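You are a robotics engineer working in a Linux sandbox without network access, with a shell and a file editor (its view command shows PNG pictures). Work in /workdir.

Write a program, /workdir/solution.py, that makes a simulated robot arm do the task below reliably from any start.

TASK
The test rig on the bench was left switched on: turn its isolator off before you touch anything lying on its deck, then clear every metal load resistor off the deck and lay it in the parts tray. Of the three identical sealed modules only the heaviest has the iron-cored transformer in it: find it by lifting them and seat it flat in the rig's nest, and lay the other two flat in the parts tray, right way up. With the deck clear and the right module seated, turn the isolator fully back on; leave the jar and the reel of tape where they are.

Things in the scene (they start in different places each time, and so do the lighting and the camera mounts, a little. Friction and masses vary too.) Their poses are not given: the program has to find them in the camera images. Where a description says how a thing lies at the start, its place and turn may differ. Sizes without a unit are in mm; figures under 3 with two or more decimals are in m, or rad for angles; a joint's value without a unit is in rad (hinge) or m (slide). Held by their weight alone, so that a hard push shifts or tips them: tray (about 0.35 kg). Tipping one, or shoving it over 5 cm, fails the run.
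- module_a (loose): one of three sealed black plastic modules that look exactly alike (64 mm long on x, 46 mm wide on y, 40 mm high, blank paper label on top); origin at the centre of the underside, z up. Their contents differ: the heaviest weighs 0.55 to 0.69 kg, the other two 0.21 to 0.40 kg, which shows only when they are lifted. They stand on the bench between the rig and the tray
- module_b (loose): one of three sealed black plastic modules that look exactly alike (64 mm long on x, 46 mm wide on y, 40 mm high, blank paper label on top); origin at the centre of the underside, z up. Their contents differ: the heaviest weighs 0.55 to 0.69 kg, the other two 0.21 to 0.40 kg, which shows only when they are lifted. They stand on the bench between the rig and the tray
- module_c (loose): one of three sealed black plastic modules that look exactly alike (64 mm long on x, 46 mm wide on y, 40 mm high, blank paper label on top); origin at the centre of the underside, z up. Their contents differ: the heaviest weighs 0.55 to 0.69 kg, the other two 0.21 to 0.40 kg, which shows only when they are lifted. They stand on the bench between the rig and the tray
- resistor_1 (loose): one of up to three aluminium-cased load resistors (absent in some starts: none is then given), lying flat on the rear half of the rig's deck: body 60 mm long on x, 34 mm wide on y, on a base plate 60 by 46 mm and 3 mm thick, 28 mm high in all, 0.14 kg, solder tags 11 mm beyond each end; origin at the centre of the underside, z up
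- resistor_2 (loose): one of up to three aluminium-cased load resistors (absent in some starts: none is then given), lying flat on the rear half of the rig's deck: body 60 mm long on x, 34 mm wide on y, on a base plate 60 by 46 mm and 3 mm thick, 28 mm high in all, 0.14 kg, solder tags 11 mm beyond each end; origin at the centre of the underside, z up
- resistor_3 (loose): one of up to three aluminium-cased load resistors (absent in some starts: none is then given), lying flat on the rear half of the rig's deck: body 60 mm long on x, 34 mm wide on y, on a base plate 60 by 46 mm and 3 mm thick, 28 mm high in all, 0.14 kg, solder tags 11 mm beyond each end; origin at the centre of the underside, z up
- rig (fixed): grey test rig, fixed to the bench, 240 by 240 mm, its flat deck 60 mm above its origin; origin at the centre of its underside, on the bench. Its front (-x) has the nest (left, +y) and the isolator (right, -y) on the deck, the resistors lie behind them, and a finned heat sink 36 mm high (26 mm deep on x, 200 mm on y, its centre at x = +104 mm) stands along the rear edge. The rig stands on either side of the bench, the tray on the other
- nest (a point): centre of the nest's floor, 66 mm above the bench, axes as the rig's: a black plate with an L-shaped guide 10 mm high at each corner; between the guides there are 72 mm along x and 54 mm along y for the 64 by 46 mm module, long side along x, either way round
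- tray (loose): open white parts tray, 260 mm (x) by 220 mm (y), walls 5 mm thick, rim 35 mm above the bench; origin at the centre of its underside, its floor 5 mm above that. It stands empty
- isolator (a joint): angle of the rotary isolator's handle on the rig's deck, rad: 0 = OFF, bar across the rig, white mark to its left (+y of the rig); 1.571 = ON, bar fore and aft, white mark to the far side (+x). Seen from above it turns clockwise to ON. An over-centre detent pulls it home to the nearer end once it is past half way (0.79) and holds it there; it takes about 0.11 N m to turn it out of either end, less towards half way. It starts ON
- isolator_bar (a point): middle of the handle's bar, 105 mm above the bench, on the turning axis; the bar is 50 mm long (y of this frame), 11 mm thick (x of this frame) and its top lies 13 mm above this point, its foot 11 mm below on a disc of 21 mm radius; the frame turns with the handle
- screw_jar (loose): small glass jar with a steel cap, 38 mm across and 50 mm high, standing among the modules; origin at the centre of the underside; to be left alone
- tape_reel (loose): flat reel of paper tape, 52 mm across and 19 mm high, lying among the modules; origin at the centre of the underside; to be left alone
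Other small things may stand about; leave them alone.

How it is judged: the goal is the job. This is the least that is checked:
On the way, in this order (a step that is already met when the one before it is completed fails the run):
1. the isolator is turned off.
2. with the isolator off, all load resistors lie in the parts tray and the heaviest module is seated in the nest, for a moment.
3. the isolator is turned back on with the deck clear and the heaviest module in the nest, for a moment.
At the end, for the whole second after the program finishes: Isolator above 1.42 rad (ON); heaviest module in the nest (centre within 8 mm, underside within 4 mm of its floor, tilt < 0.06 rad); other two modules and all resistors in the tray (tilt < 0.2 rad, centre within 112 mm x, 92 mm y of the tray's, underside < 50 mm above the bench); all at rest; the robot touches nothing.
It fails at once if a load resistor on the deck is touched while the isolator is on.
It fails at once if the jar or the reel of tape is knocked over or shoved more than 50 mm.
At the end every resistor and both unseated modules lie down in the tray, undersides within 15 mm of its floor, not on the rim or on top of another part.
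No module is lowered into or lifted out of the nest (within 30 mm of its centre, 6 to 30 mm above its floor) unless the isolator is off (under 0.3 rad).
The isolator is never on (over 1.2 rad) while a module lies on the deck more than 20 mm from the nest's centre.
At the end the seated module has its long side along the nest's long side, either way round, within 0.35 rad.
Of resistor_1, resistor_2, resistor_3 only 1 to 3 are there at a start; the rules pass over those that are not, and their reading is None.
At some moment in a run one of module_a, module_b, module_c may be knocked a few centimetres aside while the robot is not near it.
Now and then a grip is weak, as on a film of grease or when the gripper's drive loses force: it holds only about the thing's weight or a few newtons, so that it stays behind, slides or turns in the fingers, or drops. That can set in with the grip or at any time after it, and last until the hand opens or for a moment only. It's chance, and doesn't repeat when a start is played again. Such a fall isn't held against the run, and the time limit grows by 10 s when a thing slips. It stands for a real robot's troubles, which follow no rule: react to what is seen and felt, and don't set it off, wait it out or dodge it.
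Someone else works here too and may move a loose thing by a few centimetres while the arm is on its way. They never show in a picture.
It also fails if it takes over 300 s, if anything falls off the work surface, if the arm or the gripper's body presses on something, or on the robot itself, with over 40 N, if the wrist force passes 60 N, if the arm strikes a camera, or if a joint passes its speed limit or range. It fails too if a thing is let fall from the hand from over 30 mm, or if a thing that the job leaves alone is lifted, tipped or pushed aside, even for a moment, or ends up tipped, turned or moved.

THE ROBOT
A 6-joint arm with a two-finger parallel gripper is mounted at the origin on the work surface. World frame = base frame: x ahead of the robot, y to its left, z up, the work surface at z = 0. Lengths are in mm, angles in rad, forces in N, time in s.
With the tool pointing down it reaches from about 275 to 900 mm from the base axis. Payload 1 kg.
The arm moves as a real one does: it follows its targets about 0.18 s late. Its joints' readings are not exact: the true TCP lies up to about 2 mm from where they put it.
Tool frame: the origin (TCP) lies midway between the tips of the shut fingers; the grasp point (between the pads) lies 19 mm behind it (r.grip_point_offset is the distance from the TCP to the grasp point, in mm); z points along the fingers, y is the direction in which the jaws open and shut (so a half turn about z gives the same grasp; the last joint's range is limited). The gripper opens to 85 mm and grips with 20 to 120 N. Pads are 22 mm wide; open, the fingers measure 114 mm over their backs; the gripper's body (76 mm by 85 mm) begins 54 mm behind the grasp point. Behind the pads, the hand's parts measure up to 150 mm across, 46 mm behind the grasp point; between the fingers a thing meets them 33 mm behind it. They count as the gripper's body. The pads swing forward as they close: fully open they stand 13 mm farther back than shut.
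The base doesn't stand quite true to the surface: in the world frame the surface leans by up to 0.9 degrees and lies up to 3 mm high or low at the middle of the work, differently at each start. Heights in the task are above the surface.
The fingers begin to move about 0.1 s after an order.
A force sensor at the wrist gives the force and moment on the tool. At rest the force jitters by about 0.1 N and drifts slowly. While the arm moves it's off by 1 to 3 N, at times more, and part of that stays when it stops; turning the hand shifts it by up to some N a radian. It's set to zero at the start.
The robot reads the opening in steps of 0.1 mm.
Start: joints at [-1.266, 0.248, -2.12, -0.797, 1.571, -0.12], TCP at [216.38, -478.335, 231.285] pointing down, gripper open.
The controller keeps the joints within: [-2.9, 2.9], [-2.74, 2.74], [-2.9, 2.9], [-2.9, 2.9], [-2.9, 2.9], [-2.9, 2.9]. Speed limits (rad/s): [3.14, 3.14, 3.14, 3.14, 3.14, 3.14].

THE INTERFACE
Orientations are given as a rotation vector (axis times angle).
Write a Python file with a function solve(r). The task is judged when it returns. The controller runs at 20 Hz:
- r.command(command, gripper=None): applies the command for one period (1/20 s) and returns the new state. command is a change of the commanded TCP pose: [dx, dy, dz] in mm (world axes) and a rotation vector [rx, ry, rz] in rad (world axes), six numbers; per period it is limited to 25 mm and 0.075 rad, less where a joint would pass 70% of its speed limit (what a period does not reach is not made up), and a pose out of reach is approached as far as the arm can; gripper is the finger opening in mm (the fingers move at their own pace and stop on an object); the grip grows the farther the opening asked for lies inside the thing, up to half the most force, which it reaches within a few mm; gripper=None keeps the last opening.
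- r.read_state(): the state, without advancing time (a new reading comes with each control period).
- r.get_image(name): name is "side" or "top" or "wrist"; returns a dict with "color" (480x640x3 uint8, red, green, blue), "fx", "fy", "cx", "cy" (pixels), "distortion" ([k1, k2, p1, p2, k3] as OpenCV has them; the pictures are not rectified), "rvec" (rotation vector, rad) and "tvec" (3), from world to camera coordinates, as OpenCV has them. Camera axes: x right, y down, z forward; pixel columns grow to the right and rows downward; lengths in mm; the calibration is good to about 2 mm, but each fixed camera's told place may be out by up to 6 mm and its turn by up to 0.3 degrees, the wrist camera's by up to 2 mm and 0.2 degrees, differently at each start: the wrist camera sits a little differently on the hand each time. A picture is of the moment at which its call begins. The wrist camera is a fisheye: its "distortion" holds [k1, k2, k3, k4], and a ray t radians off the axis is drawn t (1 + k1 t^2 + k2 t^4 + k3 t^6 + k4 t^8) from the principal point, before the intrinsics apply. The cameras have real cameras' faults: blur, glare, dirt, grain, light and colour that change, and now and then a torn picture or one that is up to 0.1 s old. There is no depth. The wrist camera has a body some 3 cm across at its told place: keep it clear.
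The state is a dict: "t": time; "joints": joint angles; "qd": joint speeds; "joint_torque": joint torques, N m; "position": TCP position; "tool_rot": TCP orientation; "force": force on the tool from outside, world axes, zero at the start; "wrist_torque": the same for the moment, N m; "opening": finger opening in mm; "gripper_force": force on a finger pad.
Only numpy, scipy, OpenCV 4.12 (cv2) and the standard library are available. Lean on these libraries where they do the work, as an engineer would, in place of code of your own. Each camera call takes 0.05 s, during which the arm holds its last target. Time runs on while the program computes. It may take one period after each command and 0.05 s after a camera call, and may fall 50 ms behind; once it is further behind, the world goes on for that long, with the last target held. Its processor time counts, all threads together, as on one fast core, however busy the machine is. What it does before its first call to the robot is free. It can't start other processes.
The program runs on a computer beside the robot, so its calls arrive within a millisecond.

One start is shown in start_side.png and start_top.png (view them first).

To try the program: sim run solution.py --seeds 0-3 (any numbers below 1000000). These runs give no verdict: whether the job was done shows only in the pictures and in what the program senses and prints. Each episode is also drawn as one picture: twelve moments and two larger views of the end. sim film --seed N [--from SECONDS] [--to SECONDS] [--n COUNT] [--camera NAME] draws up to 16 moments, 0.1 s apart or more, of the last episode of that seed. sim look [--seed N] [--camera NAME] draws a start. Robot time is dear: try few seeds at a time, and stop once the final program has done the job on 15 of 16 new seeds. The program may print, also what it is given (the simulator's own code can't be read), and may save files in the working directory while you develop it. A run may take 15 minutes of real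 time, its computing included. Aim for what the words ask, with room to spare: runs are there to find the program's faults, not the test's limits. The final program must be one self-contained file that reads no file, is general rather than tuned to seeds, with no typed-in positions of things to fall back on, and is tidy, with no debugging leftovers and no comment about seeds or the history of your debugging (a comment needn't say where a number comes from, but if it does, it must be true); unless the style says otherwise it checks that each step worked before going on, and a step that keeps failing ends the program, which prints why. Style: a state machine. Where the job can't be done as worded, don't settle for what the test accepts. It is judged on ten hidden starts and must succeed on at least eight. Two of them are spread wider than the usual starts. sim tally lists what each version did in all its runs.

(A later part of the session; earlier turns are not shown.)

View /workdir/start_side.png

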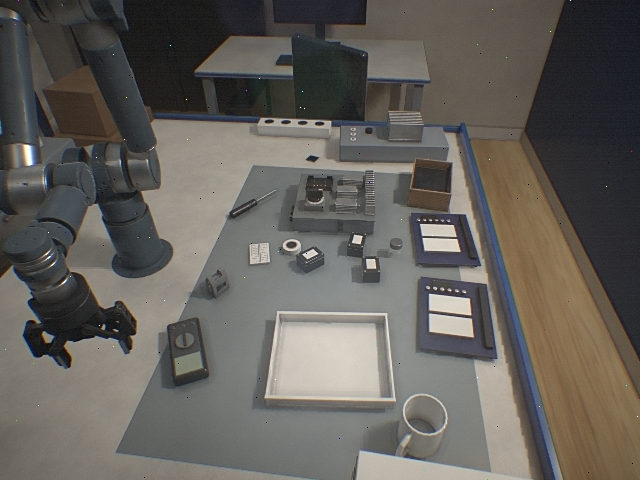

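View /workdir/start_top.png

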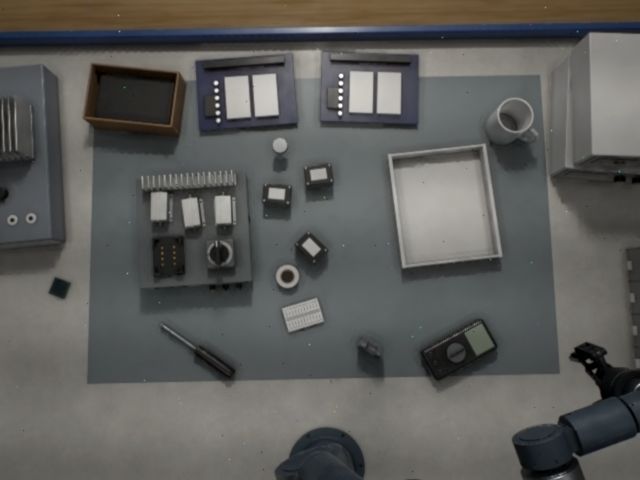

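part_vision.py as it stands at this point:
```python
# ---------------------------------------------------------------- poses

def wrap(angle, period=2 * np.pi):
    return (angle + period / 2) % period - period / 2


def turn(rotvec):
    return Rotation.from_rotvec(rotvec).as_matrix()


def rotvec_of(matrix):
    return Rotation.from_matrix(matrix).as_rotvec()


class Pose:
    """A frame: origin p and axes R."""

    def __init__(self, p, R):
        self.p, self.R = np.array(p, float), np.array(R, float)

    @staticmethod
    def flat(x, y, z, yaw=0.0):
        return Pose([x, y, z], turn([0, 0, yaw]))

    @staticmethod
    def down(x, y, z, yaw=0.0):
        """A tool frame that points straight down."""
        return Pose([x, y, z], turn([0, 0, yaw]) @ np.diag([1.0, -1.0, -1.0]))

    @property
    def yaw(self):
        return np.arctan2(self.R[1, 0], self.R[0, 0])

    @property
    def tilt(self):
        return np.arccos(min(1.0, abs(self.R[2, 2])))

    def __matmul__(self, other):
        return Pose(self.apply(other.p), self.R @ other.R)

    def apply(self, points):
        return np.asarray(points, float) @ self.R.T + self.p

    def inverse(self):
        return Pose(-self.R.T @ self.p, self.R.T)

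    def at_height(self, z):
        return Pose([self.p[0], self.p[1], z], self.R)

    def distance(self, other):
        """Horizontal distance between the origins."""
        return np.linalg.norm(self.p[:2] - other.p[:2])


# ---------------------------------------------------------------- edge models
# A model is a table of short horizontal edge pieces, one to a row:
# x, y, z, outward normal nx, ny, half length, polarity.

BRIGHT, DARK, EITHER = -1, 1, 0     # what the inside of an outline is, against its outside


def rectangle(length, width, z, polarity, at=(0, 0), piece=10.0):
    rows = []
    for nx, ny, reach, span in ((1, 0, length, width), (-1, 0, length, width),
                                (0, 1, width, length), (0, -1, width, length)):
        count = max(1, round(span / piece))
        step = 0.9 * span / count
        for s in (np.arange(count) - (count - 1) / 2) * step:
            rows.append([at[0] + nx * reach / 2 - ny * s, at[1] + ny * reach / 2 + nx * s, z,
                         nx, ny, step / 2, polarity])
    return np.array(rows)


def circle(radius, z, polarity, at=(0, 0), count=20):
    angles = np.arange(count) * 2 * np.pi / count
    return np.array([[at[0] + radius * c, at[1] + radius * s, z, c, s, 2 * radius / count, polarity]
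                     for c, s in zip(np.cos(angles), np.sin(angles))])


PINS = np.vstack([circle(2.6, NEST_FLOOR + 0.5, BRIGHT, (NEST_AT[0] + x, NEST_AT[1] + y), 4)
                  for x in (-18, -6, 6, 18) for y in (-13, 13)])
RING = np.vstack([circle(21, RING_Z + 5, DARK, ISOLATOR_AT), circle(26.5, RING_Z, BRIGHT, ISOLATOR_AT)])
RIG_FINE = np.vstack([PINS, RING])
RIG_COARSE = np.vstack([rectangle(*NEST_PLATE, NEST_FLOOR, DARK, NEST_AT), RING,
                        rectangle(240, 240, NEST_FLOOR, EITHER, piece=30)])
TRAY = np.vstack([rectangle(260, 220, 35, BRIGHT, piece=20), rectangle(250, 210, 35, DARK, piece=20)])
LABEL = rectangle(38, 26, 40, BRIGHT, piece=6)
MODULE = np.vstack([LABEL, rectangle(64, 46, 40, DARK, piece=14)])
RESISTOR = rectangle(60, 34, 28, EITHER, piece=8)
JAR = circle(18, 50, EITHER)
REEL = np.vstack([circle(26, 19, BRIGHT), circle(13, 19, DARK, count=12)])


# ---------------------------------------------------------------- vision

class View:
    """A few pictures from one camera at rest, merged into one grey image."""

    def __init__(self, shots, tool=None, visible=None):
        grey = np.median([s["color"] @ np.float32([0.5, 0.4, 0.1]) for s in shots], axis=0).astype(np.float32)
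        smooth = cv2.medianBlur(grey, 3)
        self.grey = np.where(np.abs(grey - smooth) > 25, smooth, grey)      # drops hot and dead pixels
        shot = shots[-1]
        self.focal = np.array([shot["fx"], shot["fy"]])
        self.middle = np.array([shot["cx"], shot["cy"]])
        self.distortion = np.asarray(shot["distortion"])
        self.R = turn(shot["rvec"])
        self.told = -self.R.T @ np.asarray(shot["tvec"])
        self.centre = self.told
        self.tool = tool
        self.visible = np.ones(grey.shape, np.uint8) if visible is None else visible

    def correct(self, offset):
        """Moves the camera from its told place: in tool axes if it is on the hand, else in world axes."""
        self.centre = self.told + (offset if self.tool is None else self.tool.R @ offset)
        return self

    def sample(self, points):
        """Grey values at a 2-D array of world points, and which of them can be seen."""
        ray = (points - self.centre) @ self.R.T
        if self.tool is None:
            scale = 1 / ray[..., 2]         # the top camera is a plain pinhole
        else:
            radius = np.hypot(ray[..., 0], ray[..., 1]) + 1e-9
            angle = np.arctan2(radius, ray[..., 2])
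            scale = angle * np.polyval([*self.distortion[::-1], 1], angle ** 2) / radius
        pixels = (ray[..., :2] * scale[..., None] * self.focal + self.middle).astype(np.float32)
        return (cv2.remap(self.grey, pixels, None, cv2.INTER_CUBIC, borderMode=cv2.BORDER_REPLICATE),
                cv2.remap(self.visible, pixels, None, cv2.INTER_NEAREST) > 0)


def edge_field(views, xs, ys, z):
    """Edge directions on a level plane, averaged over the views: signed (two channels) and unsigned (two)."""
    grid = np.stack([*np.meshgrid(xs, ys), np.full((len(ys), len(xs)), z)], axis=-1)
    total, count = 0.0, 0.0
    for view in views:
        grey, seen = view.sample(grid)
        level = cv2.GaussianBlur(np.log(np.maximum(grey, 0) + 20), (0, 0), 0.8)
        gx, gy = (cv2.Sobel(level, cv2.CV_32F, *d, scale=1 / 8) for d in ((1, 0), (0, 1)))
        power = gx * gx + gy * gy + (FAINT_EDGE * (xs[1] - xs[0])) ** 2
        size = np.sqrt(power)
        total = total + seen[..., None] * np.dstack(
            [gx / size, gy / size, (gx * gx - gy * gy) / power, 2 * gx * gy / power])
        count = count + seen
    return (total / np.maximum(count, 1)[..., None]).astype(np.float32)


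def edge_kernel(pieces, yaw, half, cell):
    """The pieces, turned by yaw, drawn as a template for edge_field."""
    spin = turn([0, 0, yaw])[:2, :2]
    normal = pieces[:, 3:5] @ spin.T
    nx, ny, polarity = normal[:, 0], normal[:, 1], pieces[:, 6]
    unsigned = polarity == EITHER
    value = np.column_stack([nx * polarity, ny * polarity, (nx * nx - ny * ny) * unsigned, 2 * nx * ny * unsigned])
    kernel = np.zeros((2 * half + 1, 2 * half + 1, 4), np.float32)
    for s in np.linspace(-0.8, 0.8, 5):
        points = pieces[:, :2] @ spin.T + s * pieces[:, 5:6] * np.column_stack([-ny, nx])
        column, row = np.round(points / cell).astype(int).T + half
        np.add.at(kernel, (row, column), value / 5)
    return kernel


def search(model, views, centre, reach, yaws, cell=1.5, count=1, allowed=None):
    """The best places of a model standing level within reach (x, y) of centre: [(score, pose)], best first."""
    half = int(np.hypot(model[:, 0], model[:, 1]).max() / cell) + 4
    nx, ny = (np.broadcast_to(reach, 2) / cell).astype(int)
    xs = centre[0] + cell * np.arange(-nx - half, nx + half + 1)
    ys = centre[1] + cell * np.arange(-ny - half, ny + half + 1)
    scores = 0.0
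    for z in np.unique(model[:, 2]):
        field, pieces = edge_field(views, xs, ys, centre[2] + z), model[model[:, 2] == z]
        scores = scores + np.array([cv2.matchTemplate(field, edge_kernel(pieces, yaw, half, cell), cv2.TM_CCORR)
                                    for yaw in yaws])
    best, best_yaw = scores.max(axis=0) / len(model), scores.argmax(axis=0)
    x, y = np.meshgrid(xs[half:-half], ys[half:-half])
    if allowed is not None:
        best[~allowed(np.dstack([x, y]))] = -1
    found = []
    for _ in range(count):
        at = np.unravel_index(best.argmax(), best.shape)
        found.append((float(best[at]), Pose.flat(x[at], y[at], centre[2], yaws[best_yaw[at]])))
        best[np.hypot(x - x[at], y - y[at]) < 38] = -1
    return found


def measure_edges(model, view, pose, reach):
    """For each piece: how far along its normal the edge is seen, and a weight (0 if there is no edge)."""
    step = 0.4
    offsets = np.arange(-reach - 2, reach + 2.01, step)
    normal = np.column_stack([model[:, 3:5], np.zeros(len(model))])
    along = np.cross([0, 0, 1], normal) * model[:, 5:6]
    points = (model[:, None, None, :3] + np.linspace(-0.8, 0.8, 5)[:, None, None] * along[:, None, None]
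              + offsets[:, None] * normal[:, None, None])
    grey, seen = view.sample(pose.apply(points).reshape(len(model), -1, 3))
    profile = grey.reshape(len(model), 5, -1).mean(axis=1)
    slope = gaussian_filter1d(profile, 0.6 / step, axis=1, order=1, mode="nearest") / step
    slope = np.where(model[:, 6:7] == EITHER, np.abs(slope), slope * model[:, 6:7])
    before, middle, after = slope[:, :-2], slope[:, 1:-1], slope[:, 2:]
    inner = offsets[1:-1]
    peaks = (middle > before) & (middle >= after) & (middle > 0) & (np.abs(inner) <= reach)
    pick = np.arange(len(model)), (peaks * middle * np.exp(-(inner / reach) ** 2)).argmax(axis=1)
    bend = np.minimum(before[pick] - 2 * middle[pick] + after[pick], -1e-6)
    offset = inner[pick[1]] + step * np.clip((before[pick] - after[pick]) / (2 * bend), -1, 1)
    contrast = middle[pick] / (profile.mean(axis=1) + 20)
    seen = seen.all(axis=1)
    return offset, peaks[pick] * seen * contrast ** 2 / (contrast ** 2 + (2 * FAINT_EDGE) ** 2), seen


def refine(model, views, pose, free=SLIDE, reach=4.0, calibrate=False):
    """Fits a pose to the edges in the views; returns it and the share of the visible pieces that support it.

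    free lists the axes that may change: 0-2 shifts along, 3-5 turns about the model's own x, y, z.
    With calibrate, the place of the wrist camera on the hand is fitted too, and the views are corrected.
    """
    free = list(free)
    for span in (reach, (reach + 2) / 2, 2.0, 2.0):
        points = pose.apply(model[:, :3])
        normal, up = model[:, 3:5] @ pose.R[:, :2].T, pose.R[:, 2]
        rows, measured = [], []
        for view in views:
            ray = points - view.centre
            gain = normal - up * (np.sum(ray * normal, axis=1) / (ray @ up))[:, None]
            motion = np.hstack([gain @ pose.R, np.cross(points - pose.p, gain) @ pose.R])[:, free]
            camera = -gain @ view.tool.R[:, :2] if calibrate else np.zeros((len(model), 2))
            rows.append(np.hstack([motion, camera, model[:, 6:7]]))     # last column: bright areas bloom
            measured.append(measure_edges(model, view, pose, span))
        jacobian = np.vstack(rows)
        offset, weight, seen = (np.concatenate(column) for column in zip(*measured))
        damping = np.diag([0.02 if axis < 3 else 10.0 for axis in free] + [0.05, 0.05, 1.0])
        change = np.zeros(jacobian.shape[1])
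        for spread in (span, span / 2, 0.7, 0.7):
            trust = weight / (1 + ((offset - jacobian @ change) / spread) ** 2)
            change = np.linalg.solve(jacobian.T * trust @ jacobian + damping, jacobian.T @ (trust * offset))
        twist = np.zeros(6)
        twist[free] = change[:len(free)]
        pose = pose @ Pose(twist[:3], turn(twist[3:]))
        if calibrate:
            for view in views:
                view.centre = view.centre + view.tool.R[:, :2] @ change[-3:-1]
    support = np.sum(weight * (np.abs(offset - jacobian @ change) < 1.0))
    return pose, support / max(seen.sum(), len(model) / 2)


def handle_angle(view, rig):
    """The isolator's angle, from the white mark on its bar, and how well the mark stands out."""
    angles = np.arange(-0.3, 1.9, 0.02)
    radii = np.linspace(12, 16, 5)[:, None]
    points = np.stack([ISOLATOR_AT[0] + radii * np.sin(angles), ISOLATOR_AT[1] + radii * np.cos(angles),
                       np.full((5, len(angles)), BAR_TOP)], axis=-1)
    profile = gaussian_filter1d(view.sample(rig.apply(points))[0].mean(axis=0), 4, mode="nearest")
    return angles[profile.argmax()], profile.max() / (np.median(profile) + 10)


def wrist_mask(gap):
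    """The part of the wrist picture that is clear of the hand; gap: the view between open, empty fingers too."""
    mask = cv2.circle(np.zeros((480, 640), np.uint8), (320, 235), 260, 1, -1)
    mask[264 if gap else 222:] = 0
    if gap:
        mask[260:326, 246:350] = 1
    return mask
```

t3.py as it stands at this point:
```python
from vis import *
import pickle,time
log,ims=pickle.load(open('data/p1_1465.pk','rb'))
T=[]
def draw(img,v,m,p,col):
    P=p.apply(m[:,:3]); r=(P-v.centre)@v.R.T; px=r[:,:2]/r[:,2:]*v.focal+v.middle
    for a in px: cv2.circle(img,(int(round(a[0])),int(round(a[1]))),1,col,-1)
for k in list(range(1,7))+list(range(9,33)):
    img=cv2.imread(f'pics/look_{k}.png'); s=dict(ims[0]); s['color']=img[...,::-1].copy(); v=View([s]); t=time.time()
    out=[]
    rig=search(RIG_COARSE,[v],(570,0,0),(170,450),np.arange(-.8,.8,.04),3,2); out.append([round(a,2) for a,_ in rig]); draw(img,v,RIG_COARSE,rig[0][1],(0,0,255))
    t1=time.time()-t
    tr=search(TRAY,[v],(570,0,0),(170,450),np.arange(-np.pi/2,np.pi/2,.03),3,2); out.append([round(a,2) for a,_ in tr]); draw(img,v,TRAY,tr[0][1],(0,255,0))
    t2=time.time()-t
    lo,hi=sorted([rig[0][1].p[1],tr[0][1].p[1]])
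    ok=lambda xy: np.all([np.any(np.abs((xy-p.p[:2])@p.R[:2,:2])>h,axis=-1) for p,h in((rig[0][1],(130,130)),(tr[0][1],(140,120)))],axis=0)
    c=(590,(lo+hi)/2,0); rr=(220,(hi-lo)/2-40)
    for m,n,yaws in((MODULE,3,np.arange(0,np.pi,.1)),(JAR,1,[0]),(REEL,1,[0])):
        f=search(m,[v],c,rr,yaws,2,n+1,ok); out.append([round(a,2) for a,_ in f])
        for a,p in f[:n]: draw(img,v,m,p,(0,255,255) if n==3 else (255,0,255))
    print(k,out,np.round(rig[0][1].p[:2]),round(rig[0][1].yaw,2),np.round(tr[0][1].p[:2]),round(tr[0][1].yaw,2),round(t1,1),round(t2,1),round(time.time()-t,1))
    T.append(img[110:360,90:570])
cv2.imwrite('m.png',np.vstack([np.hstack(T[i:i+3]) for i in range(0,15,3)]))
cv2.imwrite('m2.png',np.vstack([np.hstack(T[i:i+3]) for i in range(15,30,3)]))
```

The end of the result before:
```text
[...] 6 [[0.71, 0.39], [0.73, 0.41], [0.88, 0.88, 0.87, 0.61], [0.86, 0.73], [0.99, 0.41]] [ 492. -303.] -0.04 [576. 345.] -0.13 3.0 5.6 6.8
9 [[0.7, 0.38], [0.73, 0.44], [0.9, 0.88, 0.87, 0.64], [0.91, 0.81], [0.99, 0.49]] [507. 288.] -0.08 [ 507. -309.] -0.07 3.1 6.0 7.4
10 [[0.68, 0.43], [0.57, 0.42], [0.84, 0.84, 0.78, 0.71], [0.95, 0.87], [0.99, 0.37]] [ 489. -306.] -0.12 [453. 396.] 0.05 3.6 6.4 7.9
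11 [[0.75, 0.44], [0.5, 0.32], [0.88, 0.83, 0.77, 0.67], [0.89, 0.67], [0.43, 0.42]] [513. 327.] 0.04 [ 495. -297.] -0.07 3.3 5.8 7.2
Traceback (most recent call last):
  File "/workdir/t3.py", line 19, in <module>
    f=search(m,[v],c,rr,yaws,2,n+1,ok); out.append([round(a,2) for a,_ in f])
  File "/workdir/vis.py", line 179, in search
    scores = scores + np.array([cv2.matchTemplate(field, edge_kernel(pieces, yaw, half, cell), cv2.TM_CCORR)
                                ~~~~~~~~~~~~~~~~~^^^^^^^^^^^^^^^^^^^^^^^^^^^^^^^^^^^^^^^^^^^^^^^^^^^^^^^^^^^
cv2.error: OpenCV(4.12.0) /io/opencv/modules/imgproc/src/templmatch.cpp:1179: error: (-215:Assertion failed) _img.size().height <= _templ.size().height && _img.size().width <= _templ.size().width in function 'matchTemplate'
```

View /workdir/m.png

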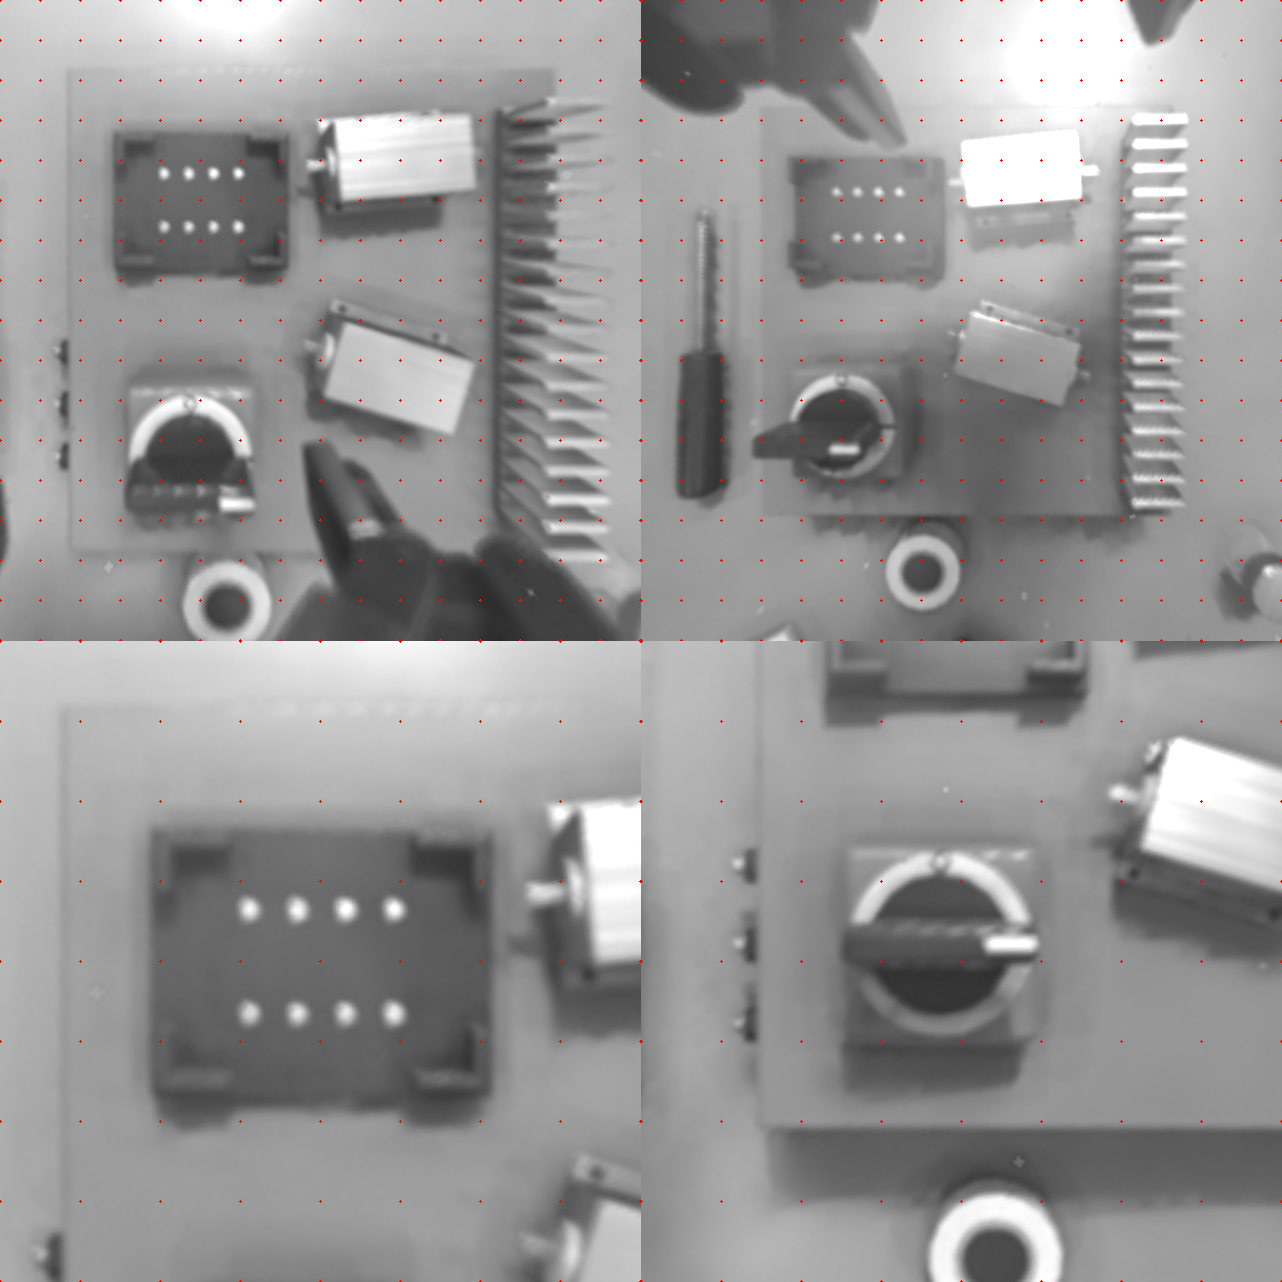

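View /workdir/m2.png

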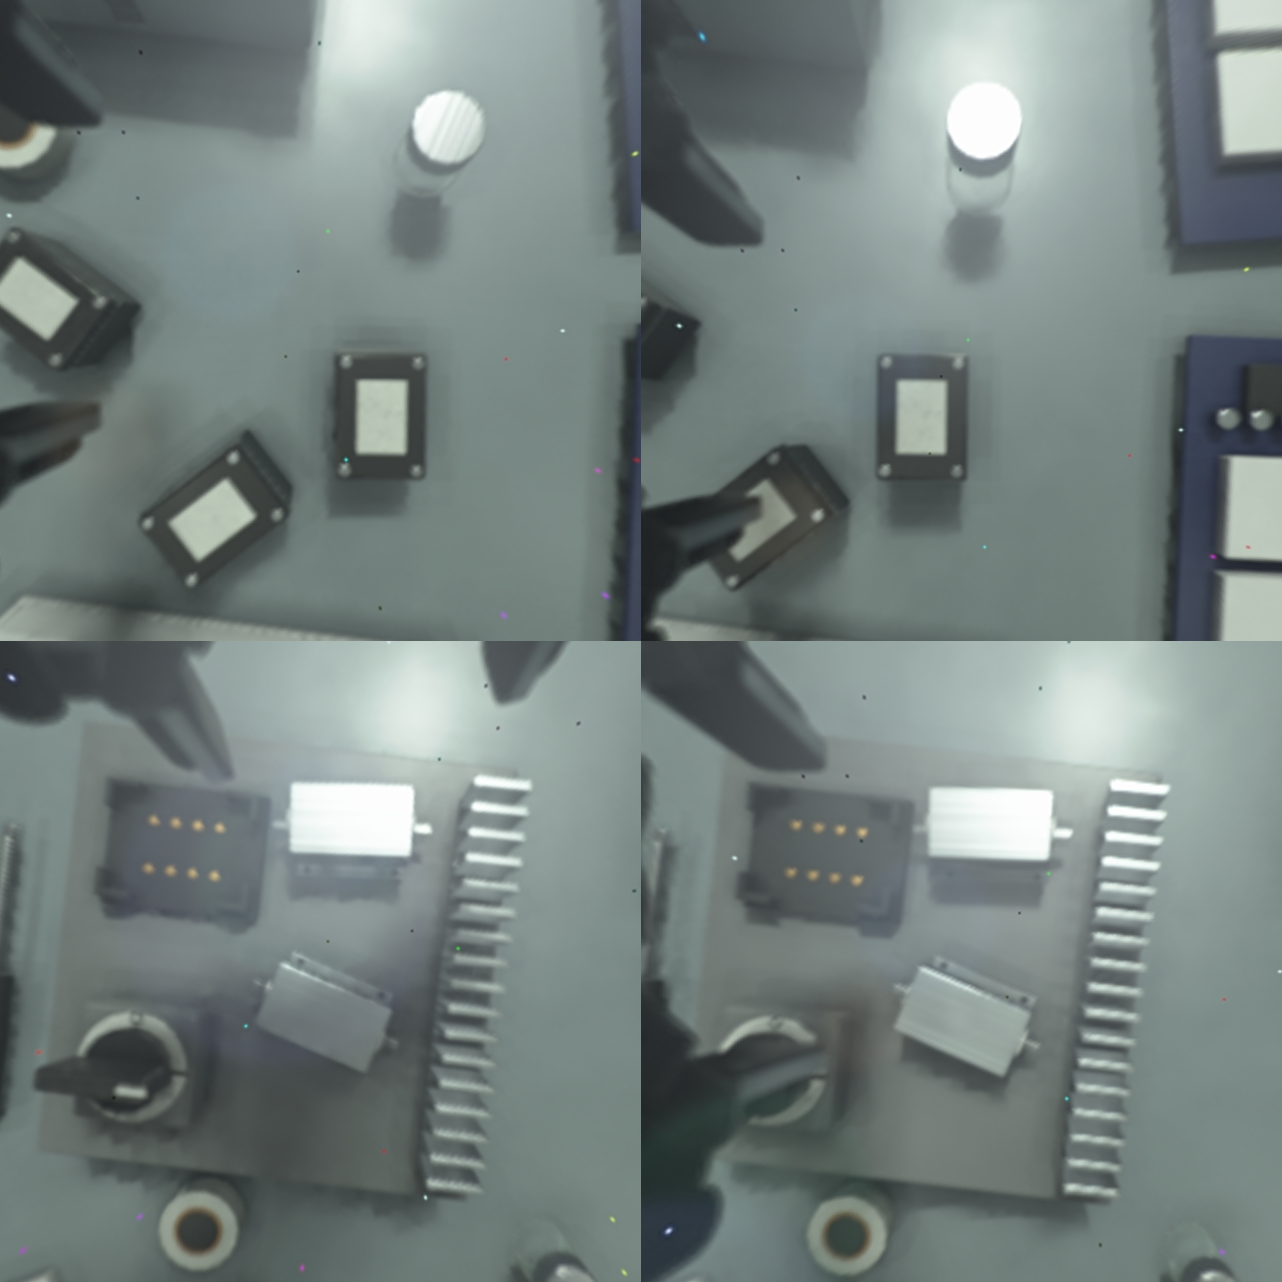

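```bash
cd /workdir; python3 - <<'E'
s=open('part_vision.py').read()
s=s.replace('''RIG_COARSE = np.vstack([rectangle(*NEST_PLATE, NEST_FLOOR, DARK, NEST_AT), RING,
                        rectangle(240, 240, NEST_FLOOR, EITHER, piece=30)])
TRAY = np.vstack([rectangle(260, 220, 35, BRIGHT, piece=20), rectangle(250, 210, 35, DARK, piece=20)])''','''RIG_COARSE = np.vstack([rectangle(*NEST_PLATE, NEST_FLOOR, DARK, NEST_AT, 8), RING])
TRAY_COARSE = rectangle(260, 220, 35, BRIGHT, piece=20)
TRAY = np.vstack([TRAY_COARSE, rectangle(250, 210, 35, DARK, piece=20)])''')
s=s.replace('circle(21, RING_Z + 5, DARK','circle(21, RING_Z + 5, DARK')
s=s.replace('''        field, pieces = edge_field(views, xs, ys, centre[2] + z), model[model[:, 2] == z]
        scores = scores + np.array([cv2.matchTemplate(field, edge_kernel(pieces, yaw, half, cell), cv2.TM_CCORR)
                                    for yaw in yaws])''','''        pieces = model[model[:, 2] == z]
        field = edge_field(views, xs, ys, centre[2] + z, signed=pieces[0, 6] != EITHER)
        scores = scores + np.array([cv2.matchTemplate(field, edge_kernel(pieces, yaw, half, cell), cv2.TM_CCORR)
                                    for yaw in yaws])''')
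s=s.replace('''def edge_field(views, xs, ys, z):
    """Edge directions on a level plane, averaged over the views: signed (two channels) and unsigned (two)."""''','''def direction(x, y, signed):
    """Two channels for a direction; if it is not signed, its angle is doubled, so that opposites agree."""
    return np.stack([x, y] if signed else [x * x - y * y, 2 * x * y], axis=-1)


def edge_field(views, xs, ys, z, signed):
    """Edge directions on a level plane, averaged over the views."""''')
s=s.replace('''        power = gx * gx + gy * gy + (FAINT_EDGE * (xs[1] - xs[0])) ** 2
        size = np.sqrt(power)
        total = total + seen[..., None] * np.dstack(
            [gx / size, gy / size, (gx * gx - gy * gy) / power, 2 * gx * gy / power])
''','''        size = np.sqrt(gx * gx + gy * gy + (FAINT_EDGE * (xs[1] - xs[0])) ** 2)
        total = total + seen[..., None] * direction(gx / size, gy / size, signed)
''')
s=s.replace('''    normal = pieces[:, 3:5] @ spin.T
    nx, ny, polarity = normal[:, 0], normal[:, 1], pieces[:, 6]
    unsigned = polarity == EITHER
    value = np.column_stack([nx * polarity, ny * polarity, (nx * nx - ny * ny) * unsigned, 2 * nx * ny * unsigned])
    kernel = np.zeros((2 * half + 1, 2 * half + 1, 4), np.float32)''','''    nx, ny = spin @ pieces[:, 3:5].T
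    signed = pieces[0, 6] != EITHER
    value = direction(nx, ny, signed) * (pieces[:, 6:7] if signed else 1)
    kernel = np.zeros((2 * half + 1, 2 * half + 1, 2), np.float32)''')
open('part_vision.py','w').write(s)
s=open('t3.py').read()
s=s.replace("search(RIG_COARSE,[v],(570,0,0),(170,450),np.arange(-.8,.8,.04),3,2)","search(RIG_COARSE,[v],(550,0,0),(200,480),np.arange(-.9,.9,.06),3,2)")
s=s.replace("search(TRAY,[v],(570,0,0),(170,450),np.arange(-np.pi/2,np.pi/2,.03),3,2)","search(TRAY_COARSE,[v],(550,-np.sign(rig[0][1].p[1])*300,0),(200,220),np.arange(-np.pi/2,np.pi/2,.035),4,2)")
s=s.replace("c=(590,(lo+hi)/2,0); rr=(220,(hi-lo)/2-40)","c=(590,(lo+hi)/2,0); rr=(220,(hi-lo)/2-60)").replace("(130,130)","(120,120)")
s=s.replace("out.append([round(a,2) for a,_ in f])","out.append([round(a,2) for a,_ in f]); ok=(lambda o,F:lambda xy:o(xy)&np.all([np.linalg.norm(xy-p.p[:2],axis=-1)>40 for a,p in F],axis=0))(ok,f[:n])").replace("(JAR,1,[0]),(REEL,1,[0])","(REEL,1,[0]),(JAR,1,[0])")
open('t3.py','w').write(s)
E
cat part_head.py part_vision.py > vis.py; OMP_NUM_THREADS=1 python3 t3.py
```

View /workdir/m.png

View /workdir/m2.png

```text
1 [[0.83, 0.62], [0.85, 0.5], [0.9, 0.87, 0.83, 0.57], [0.99, 0.34], [0.78, 0.5]] [517. 288.] -0.18 [ 538. -332.] 0.07 1.4 2.0 2.9
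2 [[0.84, 0.53], [0.97, 0.67], [0.91, 0.9, 0.87, 0.58], [0.99, 0.43], [0.66, 0.39]] [ 499. -300.] 0.18 [570. 240.] -0.03 1.7 2.3 3.0
3 [[0.77, 0.56], [0.98, 0.56], [0.89, 0.89, 0.86, 0.67], [0.99, 0.37], [0.68, 0.49]] [505. 282.] -0.18 [ 534. -276.] -0.17 1.6 2.2 3.1
4 [[0.86, 0.6], [0.95, 0.58], [0.92, 0.89, 0.83, 0.68], [0.99, 0.38], [0.89, 0.73]] [ 496. -327.] -0.0 [470. 344.] -0.14 1.5 2.2 3.1
5 [[0.86, 0.59], [0.96, 0.58], [0.94, 0.94, 0.91, 0.62], [0.99, 0.41], [0.68, 0.51]] [532. 273.] -0.18 [ 482. -320.] -0.14 1.5 2.1 3.0
6 [[0.86, 0.49], [0.86, 0.56], [0.88, 0.88, 0.87, 0.61], [0.99, 0.42], [0.74, 0.45]] [ 493. -303.] -0.06 [574. 348.] -0.14 1.6 2.2 3.0
9 [[0.83, 0.57], [0.94, 0.6], [0.9, 0.88, 0.87, 0.64], [0.99, 0.49], [0.81, 0.45]] [508. 291.] -0.06 [ 506. -308.] -0.07 1.3 1.9 2.7
10 [[0.78, 0.56], [0.75, 0.62], [0.84, 0.84, 0.79, 0.71], [0.99, 0.47], [0.96, 0.73]] [ 487. -303.] -0.06 [438. 408.] -1.5 1.5 2.3 3.3
11 [[0.85, 0.62], [0.97, 0.63], [0.88, 0.82, 0.77, 0.67], [0.43, 0.42], [0.91, 0.55]] [511. 327.] 0.06 [ 494. -296.] -0.07 1.6 2.2 3.0
12 [[0.81, 0.53], [0.68, 0.46], [0.92, 0.9, 0.81, 0.6], [0.96, 0.35], [0.68, 0.53]] [ 520. -276.] 0.12 [474. 332.] 0.14 1.2 1.8 2.7
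13 [[0.87, 0.56], [0.97, 0.57], [0.94, 0.89, 0.87, 0.57], [0.99, 0.42], [0.73, 0.46]] [562. 279.] -0.18 [ 506. -360.] 0.07 1.4 2.0 2.9
14 [[0.83, 0.58], [0.88, 0.4], [0.9, 0.9, 0.88, 0.54], [0.37, 0.35], [0.58, 0.45]] [487. 273.] -0.12 [ 478. -384.] -0.1 1.4 2.1 3.0
15 [[0.72, 0.48], [0.84, 0.55], [0.91, 0.85, 0.78, 0.6], [0.99, 0.37], [0.85, 0.69]] [ 496. -309.] -0.12 [502. 308.] -0.14 1.4 1.9 2.7
16 [[0.81, 0.5], [0.92, 0.57], [0.83, 0.83, 0.8, 0.61], [0.99, 0.45], [0.83, 0.62]] [ 493. -282.] -0.06 [426. 272.] -0.14 1.4 2.0 2.9
17 [[0.82, 0.54], [0.81, 0.68], [0.83, 0.73, 0.67, 0.66], [0.99, 0.34], [0.95, 0.69]] [ 523. -291.] 0.12 [594. 204.] 0.04 1.5 2.1 2.6
18 [[0.85, 0.63], [0.65, 0.55], [0.85, 0.8, 0.7, 0.62], [0.46, 0.4], [0.93, 0.5]] [535. 291.] -0.12 [ 486. -436.] -0.07 1.5 2.1 3.0
19 [[0.69, 0.43], [0.97, 0.55], [0.91, 0.9, 0.85, 0.59], [0.99, 0.4], [0.91, 0.51]] [ 508. -342.] -0.06 [426. 192.] 0.11 1.4 2.0 2.7
20 [[0.82, 0.54], [0.78, 0.6], [0.92, 0.9, 0.89, 0.53], [0.99, 0.33], [0.68, 0.41]] [538. 255.] -0.06 [ 562. -304.] -0.03 1.5 2.1 2.9
21 [[0.86, 0.54], [0.95, 0.54], [0.93, 0.9, 0.88, 0.56], [0.98, 0.39], [0.67, 0.4]] [ 544. -315.] -0.18 [594. 336.] -0.03 1.7 2.2 3.0
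22 [[0.75, 0.46], [0.94, 0.58], [0.89, 0.86, 0.85, 0.6], [0.99, 0.42], [0.93, 0.45]] [ 490. -276.] -0.12 [518. 312.] 0.0 1.5 2.1 2.9
23 [[0.79, 0.46], [0.84, 0.59], [0.92, 0.87, 0.84, 0.6], [0.99, 0.3], [0.87, 0.38]] [ 514. -306.] -0.0 [550. 348.] 0.14 1.5 2.1 3.0
24 [[0.82, 0.58], [0.97, 0.62], [0.9, 0.89, 0.74, 0.64], [0.99, 0.41], [0.97, 0.8]] [508. 318.] -0.06 [ 530. -304.] -0.1 1.1 1.6 2.4
25 [[0.84, 0.61], [0.89, 0.63], [0.82, 0.81, 0.77, 0.68], [0.99, 0.58], [0.97, 0.8]] [ 508. -300.] 0.06 [526. 304.] 0.11 1.4 1.9 2.7
26 [[0.78, 0.56], [0.94, 0.61], [0.88, 0.75, 0.67, 0.67], [0.99, 0.47], [0.9, 0.75]] [544. 291.] -0.12 [ 518. -340.] -0.14 1.3 1.8 2.6
27 [[0.82, 0.54], [0.88, 0.54], [0.87, 0.71, 0.71, 0.59], [0.99, 0.41], [0.91, 0.72]] [ 499. -321.] -0.06 [422. 328.] -0.17 1.4 2.0 2.9
28 [[0.87, 0.59], [0.96, 0.63], [0.9, 0.85, 0.65, 0.64], [0.99, 0.47], [0.8, 0.76]] [505. 264.] -0.0 [ 538. -384.] 0.11 1.5 2.0 2.7
29 [[0.92, 0.58], [0.97, 0.53], [0.91, 0.91, 0.9, 0.54], [0.99, 0.3], [0.59, 0.44]] [523. 264.] -0.0 [ 562. -276.] -0.14 1.1 1.5 2.0
30 [[0.88, 0.6], [0.94, 0.66], [0.82, 0.7, 0.7, 0.64], [0.99, 0.43], [0.95, 0.81]] [ 541. -300.] -0.06 [538. 360.] -0.1 1.1 1.5 2.2
31 [[0.85, 0.58], [0.94, 0.6], [0.9, 0.81, 0.67, 0.66], [0.99, 0.49], [0.88, 0.77]] [517. 294.] -0.12 [ 458. -276.] 0.11 1.1 1.5 2.1
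32 [[0.77, 0.61], [0.74, 0.54], [0.9, 0.74, 0.67, 0.62], [0.99, 0.39], [0.94, 0.68]] [481. 270.] -0.06 [ 594. -240.] -0.03 1.1 1.5 2.0
```

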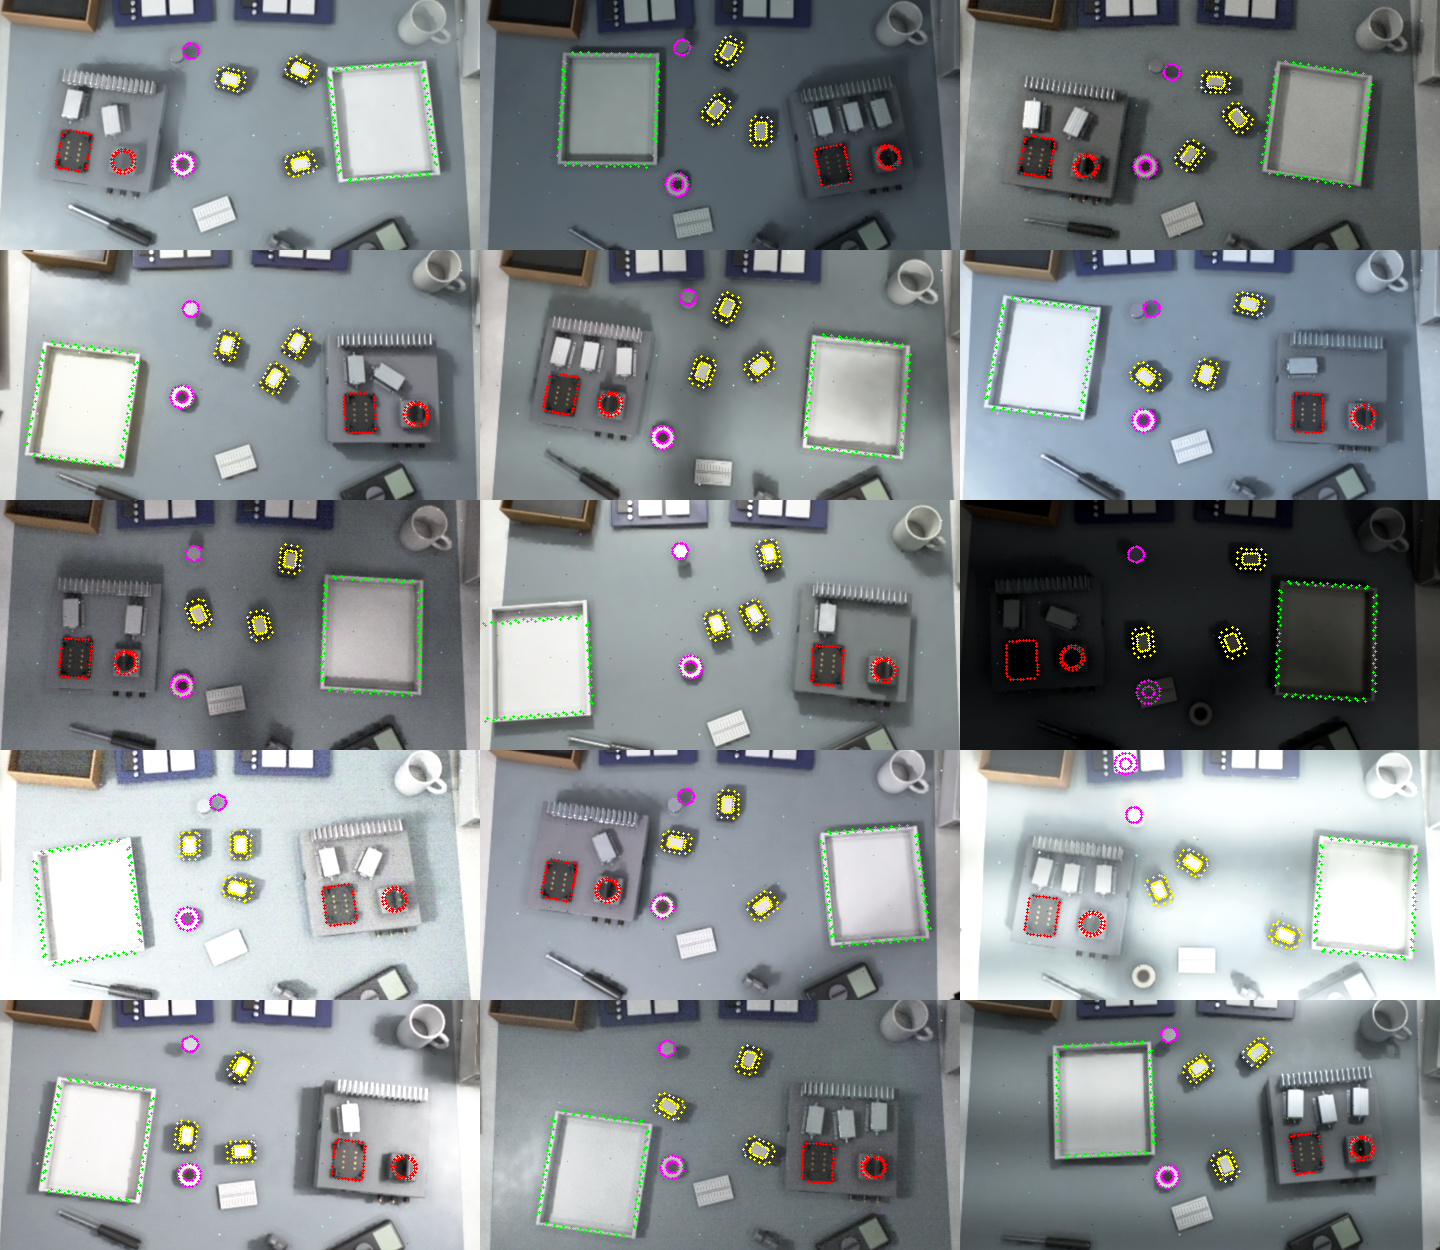

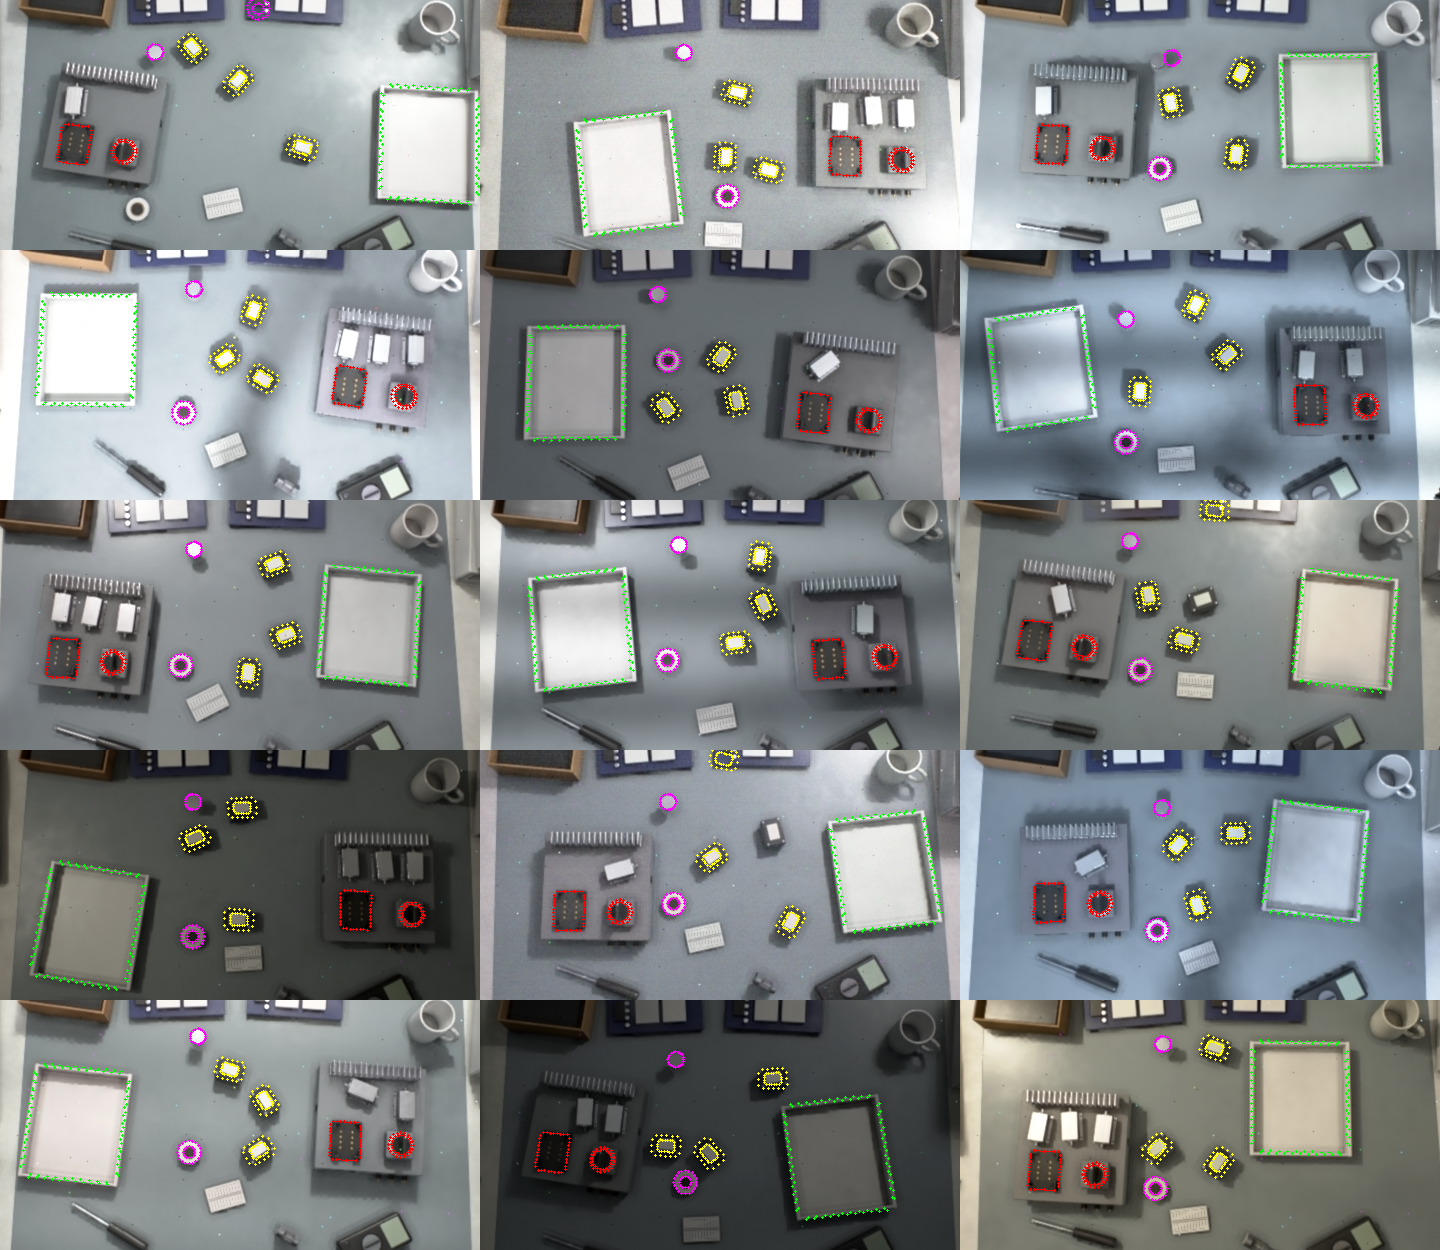

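```bash
cd /workdir; python3 -c "
import cv2,numpy as np
I=[cv2.resize(cv2.imread(f'pics/look_{k}.png')[130:310,230:420],None,fx=3.4,fy=3.4,interpolation=cv2.INTER_CUBIC) for k in (26,28,17,32)]
cv2.imwrite('m.png',np.vstack([np.hstack(I[:2]),np.hstack(I[2:])]))"; for s in 8 9 11 23; do sim look --seed $s --camera wrist; done; python3 -c "
import cv2,numpy as np
I=[cv2.imread(f'pics/look_{k}.png') for k in (33,34,35,36)]
cv2.imwrite('m2.png',np.vstack([np.hstack(I[:2]),np.hstack(I[2:])]))"
```

View /workdir/m.png

View /workdir/m2.png

```text
picture: /workdir/pics/look_33.png
picture: /workdir/pics/look_34.png
picture: /workdir/pics/look_35.png
picture: /workdir/pics/look_36.png
```

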